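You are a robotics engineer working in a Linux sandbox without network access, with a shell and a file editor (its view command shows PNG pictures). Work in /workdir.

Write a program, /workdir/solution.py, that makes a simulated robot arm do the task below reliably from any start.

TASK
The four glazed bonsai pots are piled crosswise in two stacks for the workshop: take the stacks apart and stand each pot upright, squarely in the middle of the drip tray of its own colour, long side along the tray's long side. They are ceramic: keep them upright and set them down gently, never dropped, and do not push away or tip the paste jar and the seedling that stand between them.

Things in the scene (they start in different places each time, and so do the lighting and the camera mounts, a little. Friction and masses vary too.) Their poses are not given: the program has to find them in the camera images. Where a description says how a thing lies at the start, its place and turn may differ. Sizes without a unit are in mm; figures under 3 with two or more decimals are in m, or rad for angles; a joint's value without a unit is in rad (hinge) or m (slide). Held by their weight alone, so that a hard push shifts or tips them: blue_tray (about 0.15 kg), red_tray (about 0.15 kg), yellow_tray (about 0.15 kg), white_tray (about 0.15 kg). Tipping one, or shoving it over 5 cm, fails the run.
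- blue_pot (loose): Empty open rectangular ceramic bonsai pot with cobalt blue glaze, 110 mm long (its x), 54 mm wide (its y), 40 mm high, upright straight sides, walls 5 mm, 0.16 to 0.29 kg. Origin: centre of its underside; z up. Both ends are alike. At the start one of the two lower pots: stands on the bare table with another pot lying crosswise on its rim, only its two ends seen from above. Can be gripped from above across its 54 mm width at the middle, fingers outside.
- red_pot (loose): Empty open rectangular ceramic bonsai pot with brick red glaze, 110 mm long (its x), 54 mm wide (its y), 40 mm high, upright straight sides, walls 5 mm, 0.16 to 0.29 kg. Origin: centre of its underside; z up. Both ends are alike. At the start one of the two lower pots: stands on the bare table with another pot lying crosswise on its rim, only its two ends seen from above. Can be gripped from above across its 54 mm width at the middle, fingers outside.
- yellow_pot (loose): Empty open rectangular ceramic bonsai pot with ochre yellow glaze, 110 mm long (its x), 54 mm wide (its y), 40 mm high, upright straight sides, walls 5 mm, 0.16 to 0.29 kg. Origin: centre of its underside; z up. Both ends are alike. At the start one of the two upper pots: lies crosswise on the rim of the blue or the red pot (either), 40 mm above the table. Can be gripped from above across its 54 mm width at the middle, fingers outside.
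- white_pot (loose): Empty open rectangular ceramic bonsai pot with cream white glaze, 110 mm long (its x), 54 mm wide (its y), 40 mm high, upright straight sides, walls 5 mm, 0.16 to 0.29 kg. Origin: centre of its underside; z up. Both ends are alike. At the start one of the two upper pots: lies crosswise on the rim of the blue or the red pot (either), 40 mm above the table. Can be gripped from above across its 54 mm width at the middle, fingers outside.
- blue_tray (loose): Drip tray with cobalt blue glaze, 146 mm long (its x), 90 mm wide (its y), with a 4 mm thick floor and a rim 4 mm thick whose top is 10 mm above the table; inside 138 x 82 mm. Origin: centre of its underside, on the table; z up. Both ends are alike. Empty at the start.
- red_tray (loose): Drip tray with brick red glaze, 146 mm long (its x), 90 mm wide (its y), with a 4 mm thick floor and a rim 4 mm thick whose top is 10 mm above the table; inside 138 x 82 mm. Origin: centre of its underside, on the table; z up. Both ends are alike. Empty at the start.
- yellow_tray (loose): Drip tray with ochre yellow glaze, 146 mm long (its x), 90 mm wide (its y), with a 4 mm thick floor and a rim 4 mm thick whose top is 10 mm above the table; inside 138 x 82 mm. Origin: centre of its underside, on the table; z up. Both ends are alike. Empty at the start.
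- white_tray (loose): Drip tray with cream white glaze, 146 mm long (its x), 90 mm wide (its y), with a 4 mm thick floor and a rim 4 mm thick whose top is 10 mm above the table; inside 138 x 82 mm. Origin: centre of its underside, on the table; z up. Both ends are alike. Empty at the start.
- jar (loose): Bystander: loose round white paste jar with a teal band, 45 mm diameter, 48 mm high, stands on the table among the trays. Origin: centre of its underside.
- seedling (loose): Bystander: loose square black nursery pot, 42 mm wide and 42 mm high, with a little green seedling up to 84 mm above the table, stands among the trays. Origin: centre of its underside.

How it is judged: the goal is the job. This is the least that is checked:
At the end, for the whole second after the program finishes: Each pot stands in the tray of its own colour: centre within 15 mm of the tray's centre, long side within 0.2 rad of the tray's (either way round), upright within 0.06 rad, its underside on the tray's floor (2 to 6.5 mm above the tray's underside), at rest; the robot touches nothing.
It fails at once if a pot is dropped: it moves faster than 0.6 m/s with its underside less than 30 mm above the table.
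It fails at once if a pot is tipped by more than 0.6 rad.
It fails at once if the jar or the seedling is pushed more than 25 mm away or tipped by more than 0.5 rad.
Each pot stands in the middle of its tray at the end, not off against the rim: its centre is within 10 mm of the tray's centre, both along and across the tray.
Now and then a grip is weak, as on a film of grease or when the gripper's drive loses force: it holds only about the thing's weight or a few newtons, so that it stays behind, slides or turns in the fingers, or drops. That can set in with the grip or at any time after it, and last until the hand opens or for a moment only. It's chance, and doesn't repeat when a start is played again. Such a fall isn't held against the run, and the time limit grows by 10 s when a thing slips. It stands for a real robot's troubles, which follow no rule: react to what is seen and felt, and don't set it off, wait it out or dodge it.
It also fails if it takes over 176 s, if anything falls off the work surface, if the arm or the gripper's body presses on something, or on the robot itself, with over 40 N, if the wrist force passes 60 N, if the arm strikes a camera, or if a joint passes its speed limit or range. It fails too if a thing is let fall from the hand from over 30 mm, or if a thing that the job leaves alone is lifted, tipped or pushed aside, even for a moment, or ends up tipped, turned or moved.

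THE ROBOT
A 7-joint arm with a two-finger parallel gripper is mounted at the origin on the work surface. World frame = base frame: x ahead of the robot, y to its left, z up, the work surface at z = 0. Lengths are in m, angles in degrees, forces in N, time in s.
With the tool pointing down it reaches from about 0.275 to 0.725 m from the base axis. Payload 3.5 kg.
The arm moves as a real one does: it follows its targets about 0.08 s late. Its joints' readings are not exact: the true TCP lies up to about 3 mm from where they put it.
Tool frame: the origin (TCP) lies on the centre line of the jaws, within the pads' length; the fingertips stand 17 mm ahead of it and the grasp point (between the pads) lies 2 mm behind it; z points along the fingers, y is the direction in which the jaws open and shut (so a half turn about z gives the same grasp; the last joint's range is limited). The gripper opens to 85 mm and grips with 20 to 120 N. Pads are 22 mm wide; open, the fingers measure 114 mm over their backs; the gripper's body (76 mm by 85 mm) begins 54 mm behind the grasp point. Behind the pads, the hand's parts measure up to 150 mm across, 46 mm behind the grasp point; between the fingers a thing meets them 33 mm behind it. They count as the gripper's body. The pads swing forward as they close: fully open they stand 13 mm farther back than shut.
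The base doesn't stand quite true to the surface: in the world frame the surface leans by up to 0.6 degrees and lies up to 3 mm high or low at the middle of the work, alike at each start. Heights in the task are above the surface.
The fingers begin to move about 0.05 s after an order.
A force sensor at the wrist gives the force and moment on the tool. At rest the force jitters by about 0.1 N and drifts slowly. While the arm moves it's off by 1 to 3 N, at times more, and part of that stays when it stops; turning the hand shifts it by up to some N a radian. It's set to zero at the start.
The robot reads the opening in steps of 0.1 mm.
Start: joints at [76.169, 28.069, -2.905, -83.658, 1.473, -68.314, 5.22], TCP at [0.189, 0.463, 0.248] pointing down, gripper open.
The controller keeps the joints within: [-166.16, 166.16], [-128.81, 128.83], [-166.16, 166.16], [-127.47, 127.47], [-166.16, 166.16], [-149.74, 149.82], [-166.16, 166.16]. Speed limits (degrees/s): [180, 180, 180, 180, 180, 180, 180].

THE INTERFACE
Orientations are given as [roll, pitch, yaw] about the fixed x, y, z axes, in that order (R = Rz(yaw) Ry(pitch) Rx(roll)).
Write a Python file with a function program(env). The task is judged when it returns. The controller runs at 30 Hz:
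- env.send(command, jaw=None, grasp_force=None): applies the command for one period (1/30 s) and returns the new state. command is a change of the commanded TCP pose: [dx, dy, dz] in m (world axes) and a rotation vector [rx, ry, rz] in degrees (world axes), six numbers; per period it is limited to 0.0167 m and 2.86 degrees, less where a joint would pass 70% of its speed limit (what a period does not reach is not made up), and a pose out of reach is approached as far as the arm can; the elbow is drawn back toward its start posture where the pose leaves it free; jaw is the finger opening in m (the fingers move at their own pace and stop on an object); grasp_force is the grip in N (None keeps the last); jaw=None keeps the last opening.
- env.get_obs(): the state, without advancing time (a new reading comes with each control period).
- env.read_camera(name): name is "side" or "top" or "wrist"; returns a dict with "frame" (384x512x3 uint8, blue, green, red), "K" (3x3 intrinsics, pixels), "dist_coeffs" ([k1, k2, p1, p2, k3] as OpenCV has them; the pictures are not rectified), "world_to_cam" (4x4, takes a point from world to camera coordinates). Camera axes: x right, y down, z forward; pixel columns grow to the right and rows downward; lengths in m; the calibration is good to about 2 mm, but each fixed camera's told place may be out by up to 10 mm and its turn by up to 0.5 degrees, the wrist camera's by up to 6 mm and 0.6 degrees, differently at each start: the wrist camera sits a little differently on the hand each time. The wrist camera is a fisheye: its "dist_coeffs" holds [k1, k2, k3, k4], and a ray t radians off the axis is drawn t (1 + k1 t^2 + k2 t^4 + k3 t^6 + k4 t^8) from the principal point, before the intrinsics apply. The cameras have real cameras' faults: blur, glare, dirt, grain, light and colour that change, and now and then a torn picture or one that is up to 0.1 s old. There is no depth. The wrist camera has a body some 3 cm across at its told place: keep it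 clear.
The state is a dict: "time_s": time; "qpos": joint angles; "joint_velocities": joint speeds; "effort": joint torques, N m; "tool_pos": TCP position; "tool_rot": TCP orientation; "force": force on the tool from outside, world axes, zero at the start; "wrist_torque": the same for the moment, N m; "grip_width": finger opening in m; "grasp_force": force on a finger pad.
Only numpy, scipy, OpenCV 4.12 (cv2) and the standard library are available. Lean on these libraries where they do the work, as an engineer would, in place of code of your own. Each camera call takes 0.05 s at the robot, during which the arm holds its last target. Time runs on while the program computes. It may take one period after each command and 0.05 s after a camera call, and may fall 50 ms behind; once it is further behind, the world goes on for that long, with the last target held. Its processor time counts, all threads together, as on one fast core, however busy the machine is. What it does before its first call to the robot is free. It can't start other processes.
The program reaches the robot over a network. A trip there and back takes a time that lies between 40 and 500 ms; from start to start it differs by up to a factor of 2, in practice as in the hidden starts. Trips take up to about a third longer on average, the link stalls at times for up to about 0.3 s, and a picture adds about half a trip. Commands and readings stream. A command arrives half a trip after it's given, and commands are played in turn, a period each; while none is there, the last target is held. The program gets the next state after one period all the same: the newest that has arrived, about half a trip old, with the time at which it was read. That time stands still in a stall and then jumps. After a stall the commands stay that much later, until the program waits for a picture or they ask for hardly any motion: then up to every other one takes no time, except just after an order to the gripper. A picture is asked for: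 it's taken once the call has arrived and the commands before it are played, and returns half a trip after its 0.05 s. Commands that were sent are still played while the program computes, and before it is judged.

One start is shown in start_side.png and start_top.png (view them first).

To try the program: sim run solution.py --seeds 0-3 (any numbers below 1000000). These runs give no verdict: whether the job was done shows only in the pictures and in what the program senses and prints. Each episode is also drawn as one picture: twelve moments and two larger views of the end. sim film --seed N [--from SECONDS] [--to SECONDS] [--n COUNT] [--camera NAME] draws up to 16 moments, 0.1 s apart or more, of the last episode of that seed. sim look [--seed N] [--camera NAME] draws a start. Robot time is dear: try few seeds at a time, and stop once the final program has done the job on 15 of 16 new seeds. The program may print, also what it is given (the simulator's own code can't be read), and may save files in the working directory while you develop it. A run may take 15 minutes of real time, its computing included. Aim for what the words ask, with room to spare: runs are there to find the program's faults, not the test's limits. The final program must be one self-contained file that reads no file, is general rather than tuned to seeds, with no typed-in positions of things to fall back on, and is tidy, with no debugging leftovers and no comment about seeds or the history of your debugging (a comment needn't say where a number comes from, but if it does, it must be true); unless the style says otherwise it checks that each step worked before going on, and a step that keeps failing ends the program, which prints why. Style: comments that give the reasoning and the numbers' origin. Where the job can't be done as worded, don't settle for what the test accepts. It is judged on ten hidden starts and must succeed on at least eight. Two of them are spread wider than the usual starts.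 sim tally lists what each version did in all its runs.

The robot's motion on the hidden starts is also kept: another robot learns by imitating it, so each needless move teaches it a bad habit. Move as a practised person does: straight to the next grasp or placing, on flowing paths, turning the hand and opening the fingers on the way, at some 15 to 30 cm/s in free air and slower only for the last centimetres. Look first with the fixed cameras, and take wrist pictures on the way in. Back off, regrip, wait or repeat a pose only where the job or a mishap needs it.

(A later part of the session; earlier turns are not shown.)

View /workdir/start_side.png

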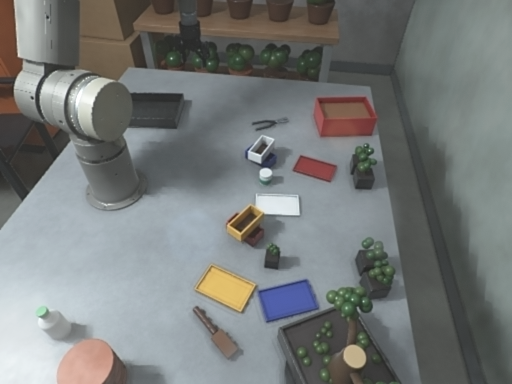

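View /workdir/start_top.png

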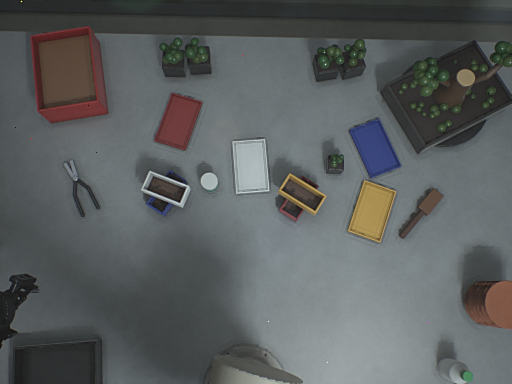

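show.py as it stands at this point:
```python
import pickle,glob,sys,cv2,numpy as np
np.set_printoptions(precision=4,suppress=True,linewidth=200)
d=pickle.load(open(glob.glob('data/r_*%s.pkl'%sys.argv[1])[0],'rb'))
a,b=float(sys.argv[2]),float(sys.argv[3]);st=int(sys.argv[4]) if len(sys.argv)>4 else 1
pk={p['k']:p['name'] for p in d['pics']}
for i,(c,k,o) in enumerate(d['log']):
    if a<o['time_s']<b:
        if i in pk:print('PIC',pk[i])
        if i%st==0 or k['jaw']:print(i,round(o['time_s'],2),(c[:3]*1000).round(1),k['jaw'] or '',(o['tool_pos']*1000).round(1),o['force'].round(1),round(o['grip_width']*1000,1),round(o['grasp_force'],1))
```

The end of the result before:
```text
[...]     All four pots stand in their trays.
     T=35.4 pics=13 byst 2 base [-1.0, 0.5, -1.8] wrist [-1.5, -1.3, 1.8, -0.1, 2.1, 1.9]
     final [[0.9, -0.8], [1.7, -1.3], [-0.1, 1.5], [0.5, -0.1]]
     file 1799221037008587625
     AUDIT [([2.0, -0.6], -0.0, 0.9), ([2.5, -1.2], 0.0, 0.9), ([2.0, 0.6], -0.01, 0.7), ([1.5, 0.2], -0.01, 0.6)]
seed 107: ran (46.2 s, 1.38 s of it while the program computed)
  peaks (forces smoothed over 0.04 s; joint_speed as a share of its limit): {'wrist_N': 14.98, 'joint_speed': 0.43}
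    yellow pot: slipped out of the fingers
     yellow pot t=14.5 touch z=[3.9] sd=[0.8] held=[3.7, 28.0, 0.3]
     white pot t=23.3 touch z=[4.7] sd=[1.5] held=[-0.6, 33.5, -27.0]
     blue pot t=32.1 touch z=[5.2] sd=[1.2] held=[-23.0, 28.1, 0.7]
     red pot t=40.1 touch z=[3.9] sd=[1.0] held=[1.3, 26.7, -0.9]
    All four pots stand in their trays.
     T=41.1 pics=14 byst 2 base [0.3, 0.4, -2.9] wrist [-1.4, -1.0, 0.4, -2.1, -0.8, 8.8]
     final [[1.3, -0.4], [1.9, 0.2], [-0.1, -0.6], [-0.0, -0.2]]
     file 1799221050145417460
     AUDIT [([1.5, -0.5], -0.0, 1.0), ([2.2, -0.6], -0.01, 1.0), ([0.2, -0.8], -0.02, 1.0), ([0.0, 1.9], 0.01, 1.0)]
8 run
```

```bash
cd /workdir; python3 replay.py 154284619 | head -30;  python3 show.py 154284619 3 22 5 | cut -c1-100; python3 show.py 035761902520 47 60 5 | cut -c1-100
```

View /workdir/v.png

```text
t 0.0 [] base [-0.1 -2.8 -0.2] wrist [0. 0. 0. 0. 0. 0.] arm [0. 0. 0. 0. 0. 0.] held 
   wrist white pot  True sup 0.61 n 79 innov [ 0.1 -5.6  0.5 -0.9 -0.1 -9.3] rms 1.07 
t 4.5 ['white pot'] base [-0.2 -2.9  0. ] wrist [-2.2 -0.   0.2 -0.1 -0.9 -0.5] arm [-0.  -0.3  0.   0.  -0.  -0.1] held 
   wrist white pot HELD True sup 1.00 n 23 innov [-18.6  -0.9   0.   -2.8 -79.8   1.9] rms 1.69 LOOSE
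   wrist white tray  True sup 1.00 n 28 innov [-4.4 21.4 -0.   2.3  2.4 -0.5] rms 0.93 LOOSE
t 8.8 ['white pot', 'white tray'] base [-0.6  1.7 -0. ] wrist [ -2.2  -1.3   0.9   2.  -11.8  -3.1] arm [ 0.6 -1.8  0.5  1.3  0.4 -0.2] held [-15.9  -0.4  31.   -1.9 106.4  -3.7]
TOUCH white pot [4.8]
   wrist blue pot  True sup 0.94 n 86 innov [ 2.4 15.6 -1.7 -0.4  2.7 18.9] rms 2.52 
   wrist white pot  True sup 1.00 n 42 innov [ -5.    1.3  -0.8  -1.5   3.1 -11.5] rms 1.55 
t 22.5 ['blue pot'] base [-0.   2.7  1.3] wrist [ -2.5  -2.3  -0.8   2.9 -10.2  -2.7] arm [ 1.5 -0.4 -0.6 -0.4  0.3  0.4] held 
   wrist blue pot HELD True sup 0.94 n 36 innov [ 0.9  0.1 -1.  -1.2 -1.7  2.8] rms 1.62 
   wrist blue tray  True sup 1.00 n 18 innov [-2.9 -8.7 -0.   0.2 -0.2 -9.4] rms 0.71 
t 27.1 ['blue pot', 'blue tray'] base [0.4 1.2 1.2] wrist [-3.1 -2.3 -1.5  5.3 -7.3 -2.9] arm [ 1.2 -3.  -0.2  0.1  1.5 -0.2] held [ 1.2 -0.2 28.1 -2.3 -1.9 -3.6]
TOUCH blue pot [2.9]
   wrist yellow pot  True sup 0.96 n 89 innov [-5.1  1.4 -0.9 -2.4 -0.6  4. ] rms 2.97 
   wrist blue pot  True sup 0.87 n 38 innov [  5.3   0.7   0.2   0.6  -0.2 -13. ] rms 1.76 
t 31.6 ['yellow pot'] base [0.4 0.4 0.6] wrist [-3.1 -2.9 -1.5  4.7 -5.6 -1.2] arm [ 2.1  0.4 -0.2 -0.8  0.5 -0.2] held 
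   wrist yellow pot HELD True sup 0.85 n 41 innov [-1.   0.2 -0.7 -1.2 27.8  0.9] rms 1.21 
   wrist yellow tray  True sup 1.00 n 29 innov [-1.9 -2.1  0.4 -0.2 -0.4  0.6] rms 0.91 
t 35.6 ['yellow pot', 'yellow tray'] base [0.6 0.4 1.6] wrist [-3.  -3.  -1.9  5.2 -5.9  1. ] arm [ 1.4 -1.   0.4  0.1  0.1  0.9] held [ 0.3 -0.3 27.9 -2.6 -1.4 -3. ]
TOUCH yellow pot [2.7]
   wrist red pot  True sup 0.89 n 89 innov [-0.8  0.3 -0.2  2.5 -0.7  6.8] rms 3.15 
   wrist yellow pot  True sup 0.92 n 51 innov [-0.2  0.9  0.3  1.9 -1.4  6.9] rms 1.85 
t 40.2 ['red pot'] base [ 0.3 -0.2  0.1] wrist [-2.9 -2.8 -1.4  5.7 -6.1  0.3] arm [-0.6 -0.1 -0.1  0.2  0.5 -0.9] held 
   wrist red pot HELD True sup 0.81 n 42 innov [ 0.8  0.2 -0.4 -2.7 10.3  3.4] rms 2.02 
   wrist red tray  True sup 1.00 n 29 innov [ 1.1 -3.7 -0.   0.   0.1 -5.3] rms 1.10 
t 44.9 ['red pot', 'red tray'] base [ 0.4 -1.8  0.9] wrist [-3.3 -2.4 -1.2  5.9 -3.2  1.2] arm [ 0.7 -1.6  0.6 -1.4 -0.3 -0.1] held [ 1.  -0.2 27.5 -3.6 -0.1 -4.5]
TOUCH red pot [3.2]
   wrist white pot  True sup 0.81 n 47 innov [-0.7 -1.5 -0.1  0.2  0.3 -2.5] rms 1.54 
t 49.3 ['white pot'] base [ 0.5 -1.8  1.2] wrist [-3.2 -2.3 -1.2  5.9 -3.8  1. ] arm [ 0.1 -0.9  0.7  0.8 -0.1 -0.5] held 
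30 3.02 [ 7.2 -4.4 -2.9]  [284.8 404.6 249.2] [ 0.   0.7 -0.4] 85.4 0.0
35 3.2 [ 7.2 -4.4 -5.7]  [323.9 380.9 249.6] [-0.4 -1.8  0.5] 85.4 0.0
40 3.37 [ 7.2 -4.4 -5.9]  [359.6 359.1 242.3] [ 0.5 -0.1 -0.9] 80.1 0.0
45 3.53 [ 7.2 -4.4 -5.9]  [395.9 337.4 218. ] [-0.3 -0.1  1.5] 80.0 0.0
50 3.7 [ 5.5 -3.3 -4.4]  [431.3 314.7 187.5] [-0.6  1.7 -2.5] 80.0 0.0
55 3.87 [ 1.1 -0.6 -0.9]  [467.6 292.8 158.1] [-1.6 -1.   0.1] 80.0 0.0
60 4.03 [0. 0. 0.]  [500.1 271.9 130.8] [-0.2 -0.3 -2.6] 80.0 0.0
PIC wrist
65 4.62 [ 0.1  0.  -0.5]  [514.7 264.8 119.3] [0.1 0.2 0. ] 80.0 0.0
70 4.8 [ 0.4  0.  -2.5]  [514.7 264.9 119.3] [ 0.1 -0.  -0.2] 80.0 0.0
75 4.96 [ 0.1  0.  -3.3]  [515.2 265.4 119.2] [-0.4 -0.6 -0.3] 80.0 0.0
80 5.12 [ 0.   0.  -2.8]  [517.2 266.5 111.2] [-0.3 -0.9 -0.1] 80.0 0.0
85 5.3 [ 0.   0.  -0.8]  [518.2 266.   93. ] [ 0.8 -0.   0.5] 80.0 0.0
90 5.47 [0. 0. 0.] 0.035 [516.9 265.5  77.5] [ 0.4 -0.1 -0.3] 80.0 0.0
95 5.63 [0. 0. 0.]  [517.  265.7  69.4] [-0.2 -0.1 -0.8] 80.0 0.0
100 5.79 [0. 0. 0.]  [517.7 265.2  69.1] [-0.   0.2  0.1] 75.4 0.0
105 5.96 [0. 0. 0.]  [517.7 265.2  69.3] [-2.  -0.9 -0.2] 53.7 21.8
110 6.13 [-0.  -0.   1.2]  [517.8 265.2  69.2] [-0.2  0.9  2.2] 53.7 22.4
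115 6.28 [-0.  -0.   3.5]  [517.8 265.2  69.2] [0.5 1.2 3.6] 53.7 22.5
120 6.46 [ 0.  -0.   1.2]  [516.9 264.7  69.3] [ 0.5  1.1 -3.3] 53.7 21.8
125 6.63 [ 1.6 -0.5 -0. ]  [515.6 263.4  83.3] [-0.4 -0.4 -3.1] 53.7 21.8
130 6.8 [ 3.9 -1.2 -0. ]  [518.9 264.4  99.6] [-0.2  0.  -1. ] 53.7 21.8
135 6.95 [ 4.2 -1.3 -0. ]  [520.1 264.4 100.7] [-0.1  0.7 -3.4] 53.7 21.8
140 7.11 [ 4.2 -1.3 -0. ]  [532.3 261.3 100.4] [-1.2  1.5 -1.4] 53.7 21.7
145 7.29 [ 4.2 -1.3 -0. ]  [555.5 253.5  99.8] [ 1.7 -1.  -3.2] 53.7 21.7
150 7.47 [ 4.2 -1.3 -0. ]  [577.4 246.6  99.3] [-0.8  1.3 -3. ] 53.7 21.7
155 7.63 [ 4.2 -1.3 -0. ]  [598.3 240.   99.1] [-0.3 -2.4 -2.7] 53.7 21.7
160 7.78 [ 4.2 -1.3 -0.2]  [617.1 234.1  98.8] [ 0.8 -0.9 -0.8] 53.7 21.7
165 7.96 [ 3.6 -1.1 -1.9]  [639.1 226.4  98.8] [ 0.9 -0.8 -1.4] 53.7 21.7
170 8.12 [ 1.  -0.3 -1.2]  [659.9 220.1  98.4] [-2.8 -1.8 -3.7] 53.7 21.7
175 8.28 [0. 0. 0.]  [679.9 214.   94.4] [-1.4 -1.7 -2. ] 53.7 21.7
PIC wrist
180 8.91 [ 0.1 -0.2 -0.2]  [693.9 210.5  83. ] [-0.5 -0.3 -2.7] 53.7 21.7
185 9.07 [ 1.5 -2.4 -2. ]  [694.  210.5  83.1] [-0.2 -0.3 -2.3] 53.7 21.7
190 9.24 [ 1.2 -2.  -3.2]  [694.7 210.   82.5] [ 0.8 -0.1 -2.7] 53.7 21.7
195 9.41 [ 0.  -0.  -2.8]  [698.5 204.1  81. ] [-2.4  0.2 -4. ] 53.7 21.8
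200 9.57 [-0.  -0.  -0.8]  [706.7 191.1  64.1] [-1.8 -2.6 -3.2] 53.7 21.7
205 9.74 [ 0.   0.  -0.1]  [705.4 193.6  50.3] [-1.1  0.9 -2.9] 53.7 21.7
210 9.9 [ 0.   0.  -0.1]  [705.9 190.3  43.6] [-0.3 -0.2 -3.1] 53.7 21.7
215 10.07 [ 0.  0. -0.]  [706.1 191.7  43.1] [-0.  -0.1 -2.6] 53.7 21.7
220 10.24 [ 0.  0. -0.]  [706.1 192.   42.6] [-0.7 -0.7 -2.2] 53.7 21.7
225 10.4 [ 0.  0. -0.]  [705.9 192.1  41.7] [-0.6 -0.2 -2.6] 53.7 21.7
230 10.57 [ 0.  0. -0.]  [705.9 192.1  41.6] [-0.6 -0.3 -2.5] 53.7 21.7
235 10.73 [ 0.  0. -0.]  [705.9 192.1  41.5] [-0.7 -0.1 -2.6] 53.7 21.7
240 10.9 [ 0.  0. -0.]  [705.9 192.1  41.3] [-0.7 -0.3 -2.5] 53.7 21.7
245 11.07 [ 0.  0. -0.]  [705.9 192.1  41.2] [-0.8 -0.3 -2.6] 53.7 21.7
250 11.23 [ 0.  0. -0.]  [705.9 192.1  41.1] [-0.9 -0.3 -2.6] 53.7 21.7
255 11.41 [ 0.  0. -0.]  [705.9 192.1  41. ] [-0.9 -0.1 -2.5] 53.7 21.7
260 11.57 [ 0.  0. -0.]  [705.9 192.1  40.9] [-1.1 -0.2 -2.4] 53.7 21.7
265 11.72 [ 0.  0. -0.]  [705.9 192.1  40.8] [-0.9 -0.3 -2.6] 53.7 21.7
270 11.91 [ 0.  0. -0.]  [705.9 192.1  40.6] [-1.  -0.4 -2.5] 53.7 21.7
275 12.07 [ 0.  0. -0.]  [705.9 192.2  40.5] [-0.9 -0.7 -2.5] 53.7 21.7
280 12.24 [ 0.  0. -0.]  [705.9 192.2  40.4] [-0.9 -0.5 -2.5] 53.7 21.7
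285 12.4 [ 0.  0. -0.]  [705.9 192.2  40.3] [-0.8 -0.4 -2.4] 53.7 21.7
290 12.57 [ 0.  0. -0.]  [705.9 192.2  40.1] [-0.8 -0.5 -2.4] 53.7 21.7
295 12.73 [ 0.  0. -0.]  [705.9 192.2  40. ] [-0.9 -0.5 -2.6] 53.7 21.7
300 12.91 [ 0.  0. -0.]  [705.9 192.2  39.9] [-0.9 -0.5 -2.5] 53.7 21.7
305 13.07 [ 0.  0. -0.]  [705.9 192.2  39.8] [-0.7 -0.3 -2.7] 53.7 21.7
310 13.22 [ 0.  0. -0.]  [705.9 192.2  39.7] [-0.8 -0.3 -2.6] 53.7 21.7
315 13.39 [ 0.  0. -0.]  [705.9 192.2  39.6] [-0.7 -0.3 -2.6] 53.7 21.7
320 13.57 [ 0.  0. -0.]  [705.9 192.2  39.4] [-0.8 -0.4 -2.6] 53.7 21.7
325 13.73 [ 0.  0. -0.]  [705.9 192.2  39.3] [-0.6 -0.6 -2.4] 53.7 21.7
330 13.89 [ 0.  0. -0.]  [705.9 192.2  39.2] [-0.7 -0.5 -2.5] 53.7 21.7
335 14.07 [ 0.  0. -0.]  [705.9 192.2  39.1] [-0.9 -0.4 -2.6] 53.7 21.7
340 14.24 [ 0.  0. -0.]  [705.9 192.2  39. ] [-0.9 -0.5 -2.7] 53.7 21.7
345 14.41 [ 0.  0. -0.]  [705.9 192.2  38.9] [-0.9 -0.5 -2.7] 53.7 21.7
350 14.57 [ 0.  0. -0.]  [705.9 192.2  38.8] [-0.7 -0.6 -2.6] 53.7 21.7
355 14.73 [ 0.  0. -0.]  [705.9 192.2  38.8] [-0.8 -0.6 -2.6] 53.7 21.7
360 14.91 [ 0.  0. -0.]  [705.9 192.2  38.7] [-0.7 -0.5 -2.7] 53.7 21.7
365 15.07 [ 0.  0. -0.]  [706.  192.2  38.7] [-0.6 -0.6 -2.6] 53.7 21.7
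370 15.24 [ 0.  0. -0.]  [706.  192.2  38.6] [-0.9 -0.7 -2.6] 53.7 21.7
375 15.41 [ 0.  0. -0.]  [706.  192.2  38.6] [-0.9 -0.7 -2.7] 53.7 21.7
380 15.57 [ 0.  0. -0.]  [706.1 192.2  38.6] [-1.  -0.6 -2.8] 53.7 21.7
385 15.72 [ 0.  0. -0.]  [706.1 192.2  38.5] [-0.7 -0.7 -2.6] 53.7 21.7
390 15.9 [ 0.  0. -0.]  [706.1 192.3  38.5] [-0.7 -0.6 -2.8] 53.7 21.7
395 16.07 [ 0.  0. -0.]  [706.  192.3  38. ] [-0.9 -0.8 -2.9] 53.7 21.7
400 16.23 [ 0.  0. -0.]  [705.9 192.3  37.6] [-0.6 -0.5 -2.5] 53.7 21.7
405 16.4 [ 0.  0. -0.]  [705.9 192.3  37.5] [-0.6 -0.6 -2.3] 53.7 21.7
410 16.57 [ 0.  0. -0.]  [705.8 192.4  37.3] [-0.7 -0.8 -2.4] 53.7 21.7
415 16.74 [ 0.  0. -0.]  [705.8 192.4  37.2] [-0.7 -0.6 -2.3] 53.7 21.7
420 16.91 [ 0.  0. -0.]  [705.8 192.5  37. ] [-1.  -0.8 -2.4] 53.7 21.7
425 17.07 [ 0.  0. -0.]  [705.8 192.5  36.9] [-1.  -0.7 -2.5] 53.7 21.7
430 17.24 [ 0.  0. -0.]  [705.9 192.   36.9] [-0.6 -0.6 -2.4] 53.7 21.7
435 17.4 [ 0.  0. -0.]  [705.9 192.1  36.7] [-0.8 -0.4 -2.7] 53.7 21.7
440 17.57 [ 0.  0. -0.]  [705.9 192.   36.6] [-0.7 -0.5 -2.4] 53.7 21.7
445 17.74 [ 0.  0. -0.]  [705.9 191.9  36.5] [-0.7 -0.3 -2.4] 53.7 21.7
450 17.89 [ 0.  0. -0.]  [706.  191.9  36.4] [-0.6 -0.1 -2.5] 53.7 21.7
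455 18.07 [ 0.  0. -0.]  [706.  191.8  36.3] [-0.3 -0.  -2.4] 53.7 21.7
460 18.15 [ 0.  0. -0.]  [706.  191.8  36.2] [-0.5 -0.2 -2.5] 53.7 21.7
465 18.4 [ 0.  0. -0.]  [705.9 191.9  36. ] [-0.4 -0.5 -2.7] 53.7 21.7
470 18.56 [ 0.  0. -0.]  [705.9 191.9  36.1] [-0.4 -0.6 -2.3] 53.7 21.7
475 18.74 [ 0.  0. -0.]  [706. 192.  36.] [-0.6 -0.5 -2.3] 53.7 21.7
480 18.91 [ 0.  0. -0.]  [705.8 191.8  35.5] [-0.5 -0.5 -2.3] 53.7 21.7
485 19.07 [ 0.  0. -0.]  [705.8 191.9  35.5] [-0.8 -0.4 -2.4] 53.7 21.7
490 19.24 [ 0.  0. -0.]  [705.9 192.1  35.5] [-0.5 -0.1 -2. ] 53.7 21.7
495 19.4 [ 0.  0. -0.]  [705.9 192.3  35.5] [-0.6 -0.1 -2.1] 53.7 21.7
500 19.57 [ 0.  0. -0.]  [705.9 192.1  35.2] [-1.  -0.7 -1.4] 53.7 21.8
505 19.74 [ 0.  0. -0.]  [705.9 192.1  35.2] [-0.9 -0.4 -1. ] 53.7 21.9
510 19.91 [ 0.  0. -0.]  [706.  192.1  35.2] [-0.7 -0.5 -1.3] 53.7 21.9
515 20.07 [ 0.  0. -0.]  [705.9 192.2  35.1] [-1.2 -0.3  1.2] 53.7 22.1
518 20.17 [0. 0. 0.] 0.066 [705.9 192.1  35.1] [-1.4 -0.   2. ] 53.7 22.2
520 20.23 [0. 0. 0.]  [706.  192.1  35. ] [-1.6 -0.3  2.7] 53.7 22.3
525 20.41 [-0.   0.   0.4]  [706.2 192.3  34.5] [-0.3 -2.1  9.4] 53.7 21.9
530 20.56 [-0.   0.   3.5]  [703.2 197.4  39.9] [-0.9  0.1  1. ] 65.9 0.0
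535 20.74 [-0.   0.   4.1]  [704.9 196.9  41.1] [-0.  -0.2  0.2] 66.0 0.0
540 20.91 [-2.9  1.1  0.8]  [702.4 195.9  47.6] [-1.3 -1.1 -1.4] 66.0 0.0
545 21.07 [-7.2  2.8 -0. ]  [704.9 196.6  74.1] [-1.  -0.8  0.8] 66.0 0.0
547 21.12 [-7.7  3.  -0. ] 0.08 [705.2 196.9  79. ] [-0.8 -0.4  1.4] 66.0 0.0
550 21.24 [-7.8  3.1 -0. ]  [699.5 200.3  84.2] [ 2.  -0.2 -0.7] 66.0 0.0
555 21.4 [-7.8  3.1 -0. ]  [672.5 208.9  84.4] [-0.4 -2.5 -1.1] 66.0 0.0
560 21.57 [-7.6  3.  -0. ]  [631.4 226.4  86.7] [ 0.9 -0.8 -0.3] 80.0 0.0
565 21.73 [-3.9  1.5 -0. ]  [594.5 241.6  86.8] [-0.4 -1.2 -1.4] 80.0 0.0
570 21.9 [-0.2  0.1 -0. ]  [555.8 257.4  86.9] [ 0.6  0.7 -1.9] 80.0 0.0
1225 47.14 [ 0.   0.  -0.1]  [515.2 -68.8  30.7] [ 1.3 -1.1 -2.2] 53.7 22.3
1230 47.31 [ 0.   0.  -0.1]  [515.2 -68.8  30.3] [ 1.  -0.3 -2.5] 53.7 22.3
1235 47.48 [-0.4  0.5  1.1]  [515.7 -68.9  29.8] [-0.1  0.3  1.7] 53.7 22.8
1236 47.51 [0. 0. 0.] 0.066 [515.8 -68.9  29.7] [-0.1  0.5  3.5] 53.7 23.0
1240 47.64 [0. 0. 0.]  [516.  -69.   29.6] [-0.8  0.4  6.6] 53.7 23.3
1245 47.8 [ 0.  -0.   1.4]  [516.  -68.8  29.3] [ 0.5 -0.1  0.7] 57.2 0.0
1250 47.98 [ 0. -0.  5.]  [516.  -68.4  29.6] [ 0.9 -0.7 -0.2] 66.0 0.0
1255 48.13 [ 0.  -0.   5.8]  [514.2 -68.3  31.4] [ 0.5 -0.  -0.8] 66.0 0.0
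1260 48.3 [ 0.  -0.   3.7]  [514.7 -68.5  51.5] [ 1.   0.4 -0.5] 66.0 0.0
1265 48.46 [ 0.  -0.   0.4]  [516.2 -68.9  80.4] [0.5 0.6 0.4] 66.0 0.0
1270 48.64 [0. 0. 0.]  [517.2 -69.2 107.1] [-0.3 -0.   0.3] 66.0 0.0
PIC top
1275 49.83 [-0.   1.3  0. ]  [516.2 -68.9 111.7] [ 0.7 -0.8 -0.3] 66.0 0.0
1280 49.99 [-0.2  6.4  0. ]  [516.2 -68.9 111.7] [ 0.6 -0.9 -0.2] 66.0 0.0
1285 50.16 [-0.2  8.6  0.1]  [516.2 -66.3 111.9] [ 0.8 -1.7  0.2] 66.0 0.0
1290 50.32 [-0.2  8.6  0.1]  [515.7 -44.  110.8] [ 0.5 -2.6  0.1] 66.0 0.0
1295 50.48 [-0.2  8.6  0.1]  [514.7  -3.7 111.1] [ 0.9 -0.2  1.8] 66.0 0.0
1298 50.59 [-0.2  8.6  0.1] 0.08 [513.8  26.7 111.3] [ 0.7 -1.3  1.3] 66.0 0.0
1300 50.66 [-0.2  8.6  0.1]  [512.8  43.8 111.4] [-0.1 -1.   1.2] 66.0 0.0
1305 50.81 [-0.2  8.6  0.1]  [512.   82.1 112.6] [-0.8 -0.5 -1.6] 66.0 0.0
1310 50.98 [-0.2  8.6  0.1]  [510.7 126.3 112.9] [ 0.8 -0.9  1.7] 79.8 0.0
1315 51.16 [-0.2  7.9  0. ]  [509.5 171.3 113. ] [-0.  -1.2  0.6] 80.0 0.0
1320 51.33 [-0.1  3.1 -0. ]  [508.3 214.  113.1] [-0.1 -3.4  0.4] 80.0 0.0
1325 51.48 [-0.  0. -0.]  [507.1 253.8 113. ] [ 0.1 -0.5 -0. ] 80.0 0.0
PIC wrist
1330 52.06 [ 0.  -0.   0.2]  [507.2 281.4 112.8] [ 0.7 -0.2 -0.3] 80.0 0.0
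1335 52.22 [ 0.  -0.   2.8]  [507.6 281.6 113. ] [ 0.7 -0.5 -0.1] 80.0 0.0
1340 52.39 [ 0. -0.  5.]  [507.3 281.5 113.2] [ 0.8 -0.9 -0.8] 80.0 0.0
1345 52.55 [ 0. -0.  2.]  [506.9 281.3 121. ] [ 0.6 -1.6 -1.6] 80.0 0.0
1350 52.73 [ 0. -0.  0.]  [508.5 281.7 147. ] [ 1.  -0.5  0.6] 80.0 0.0
```

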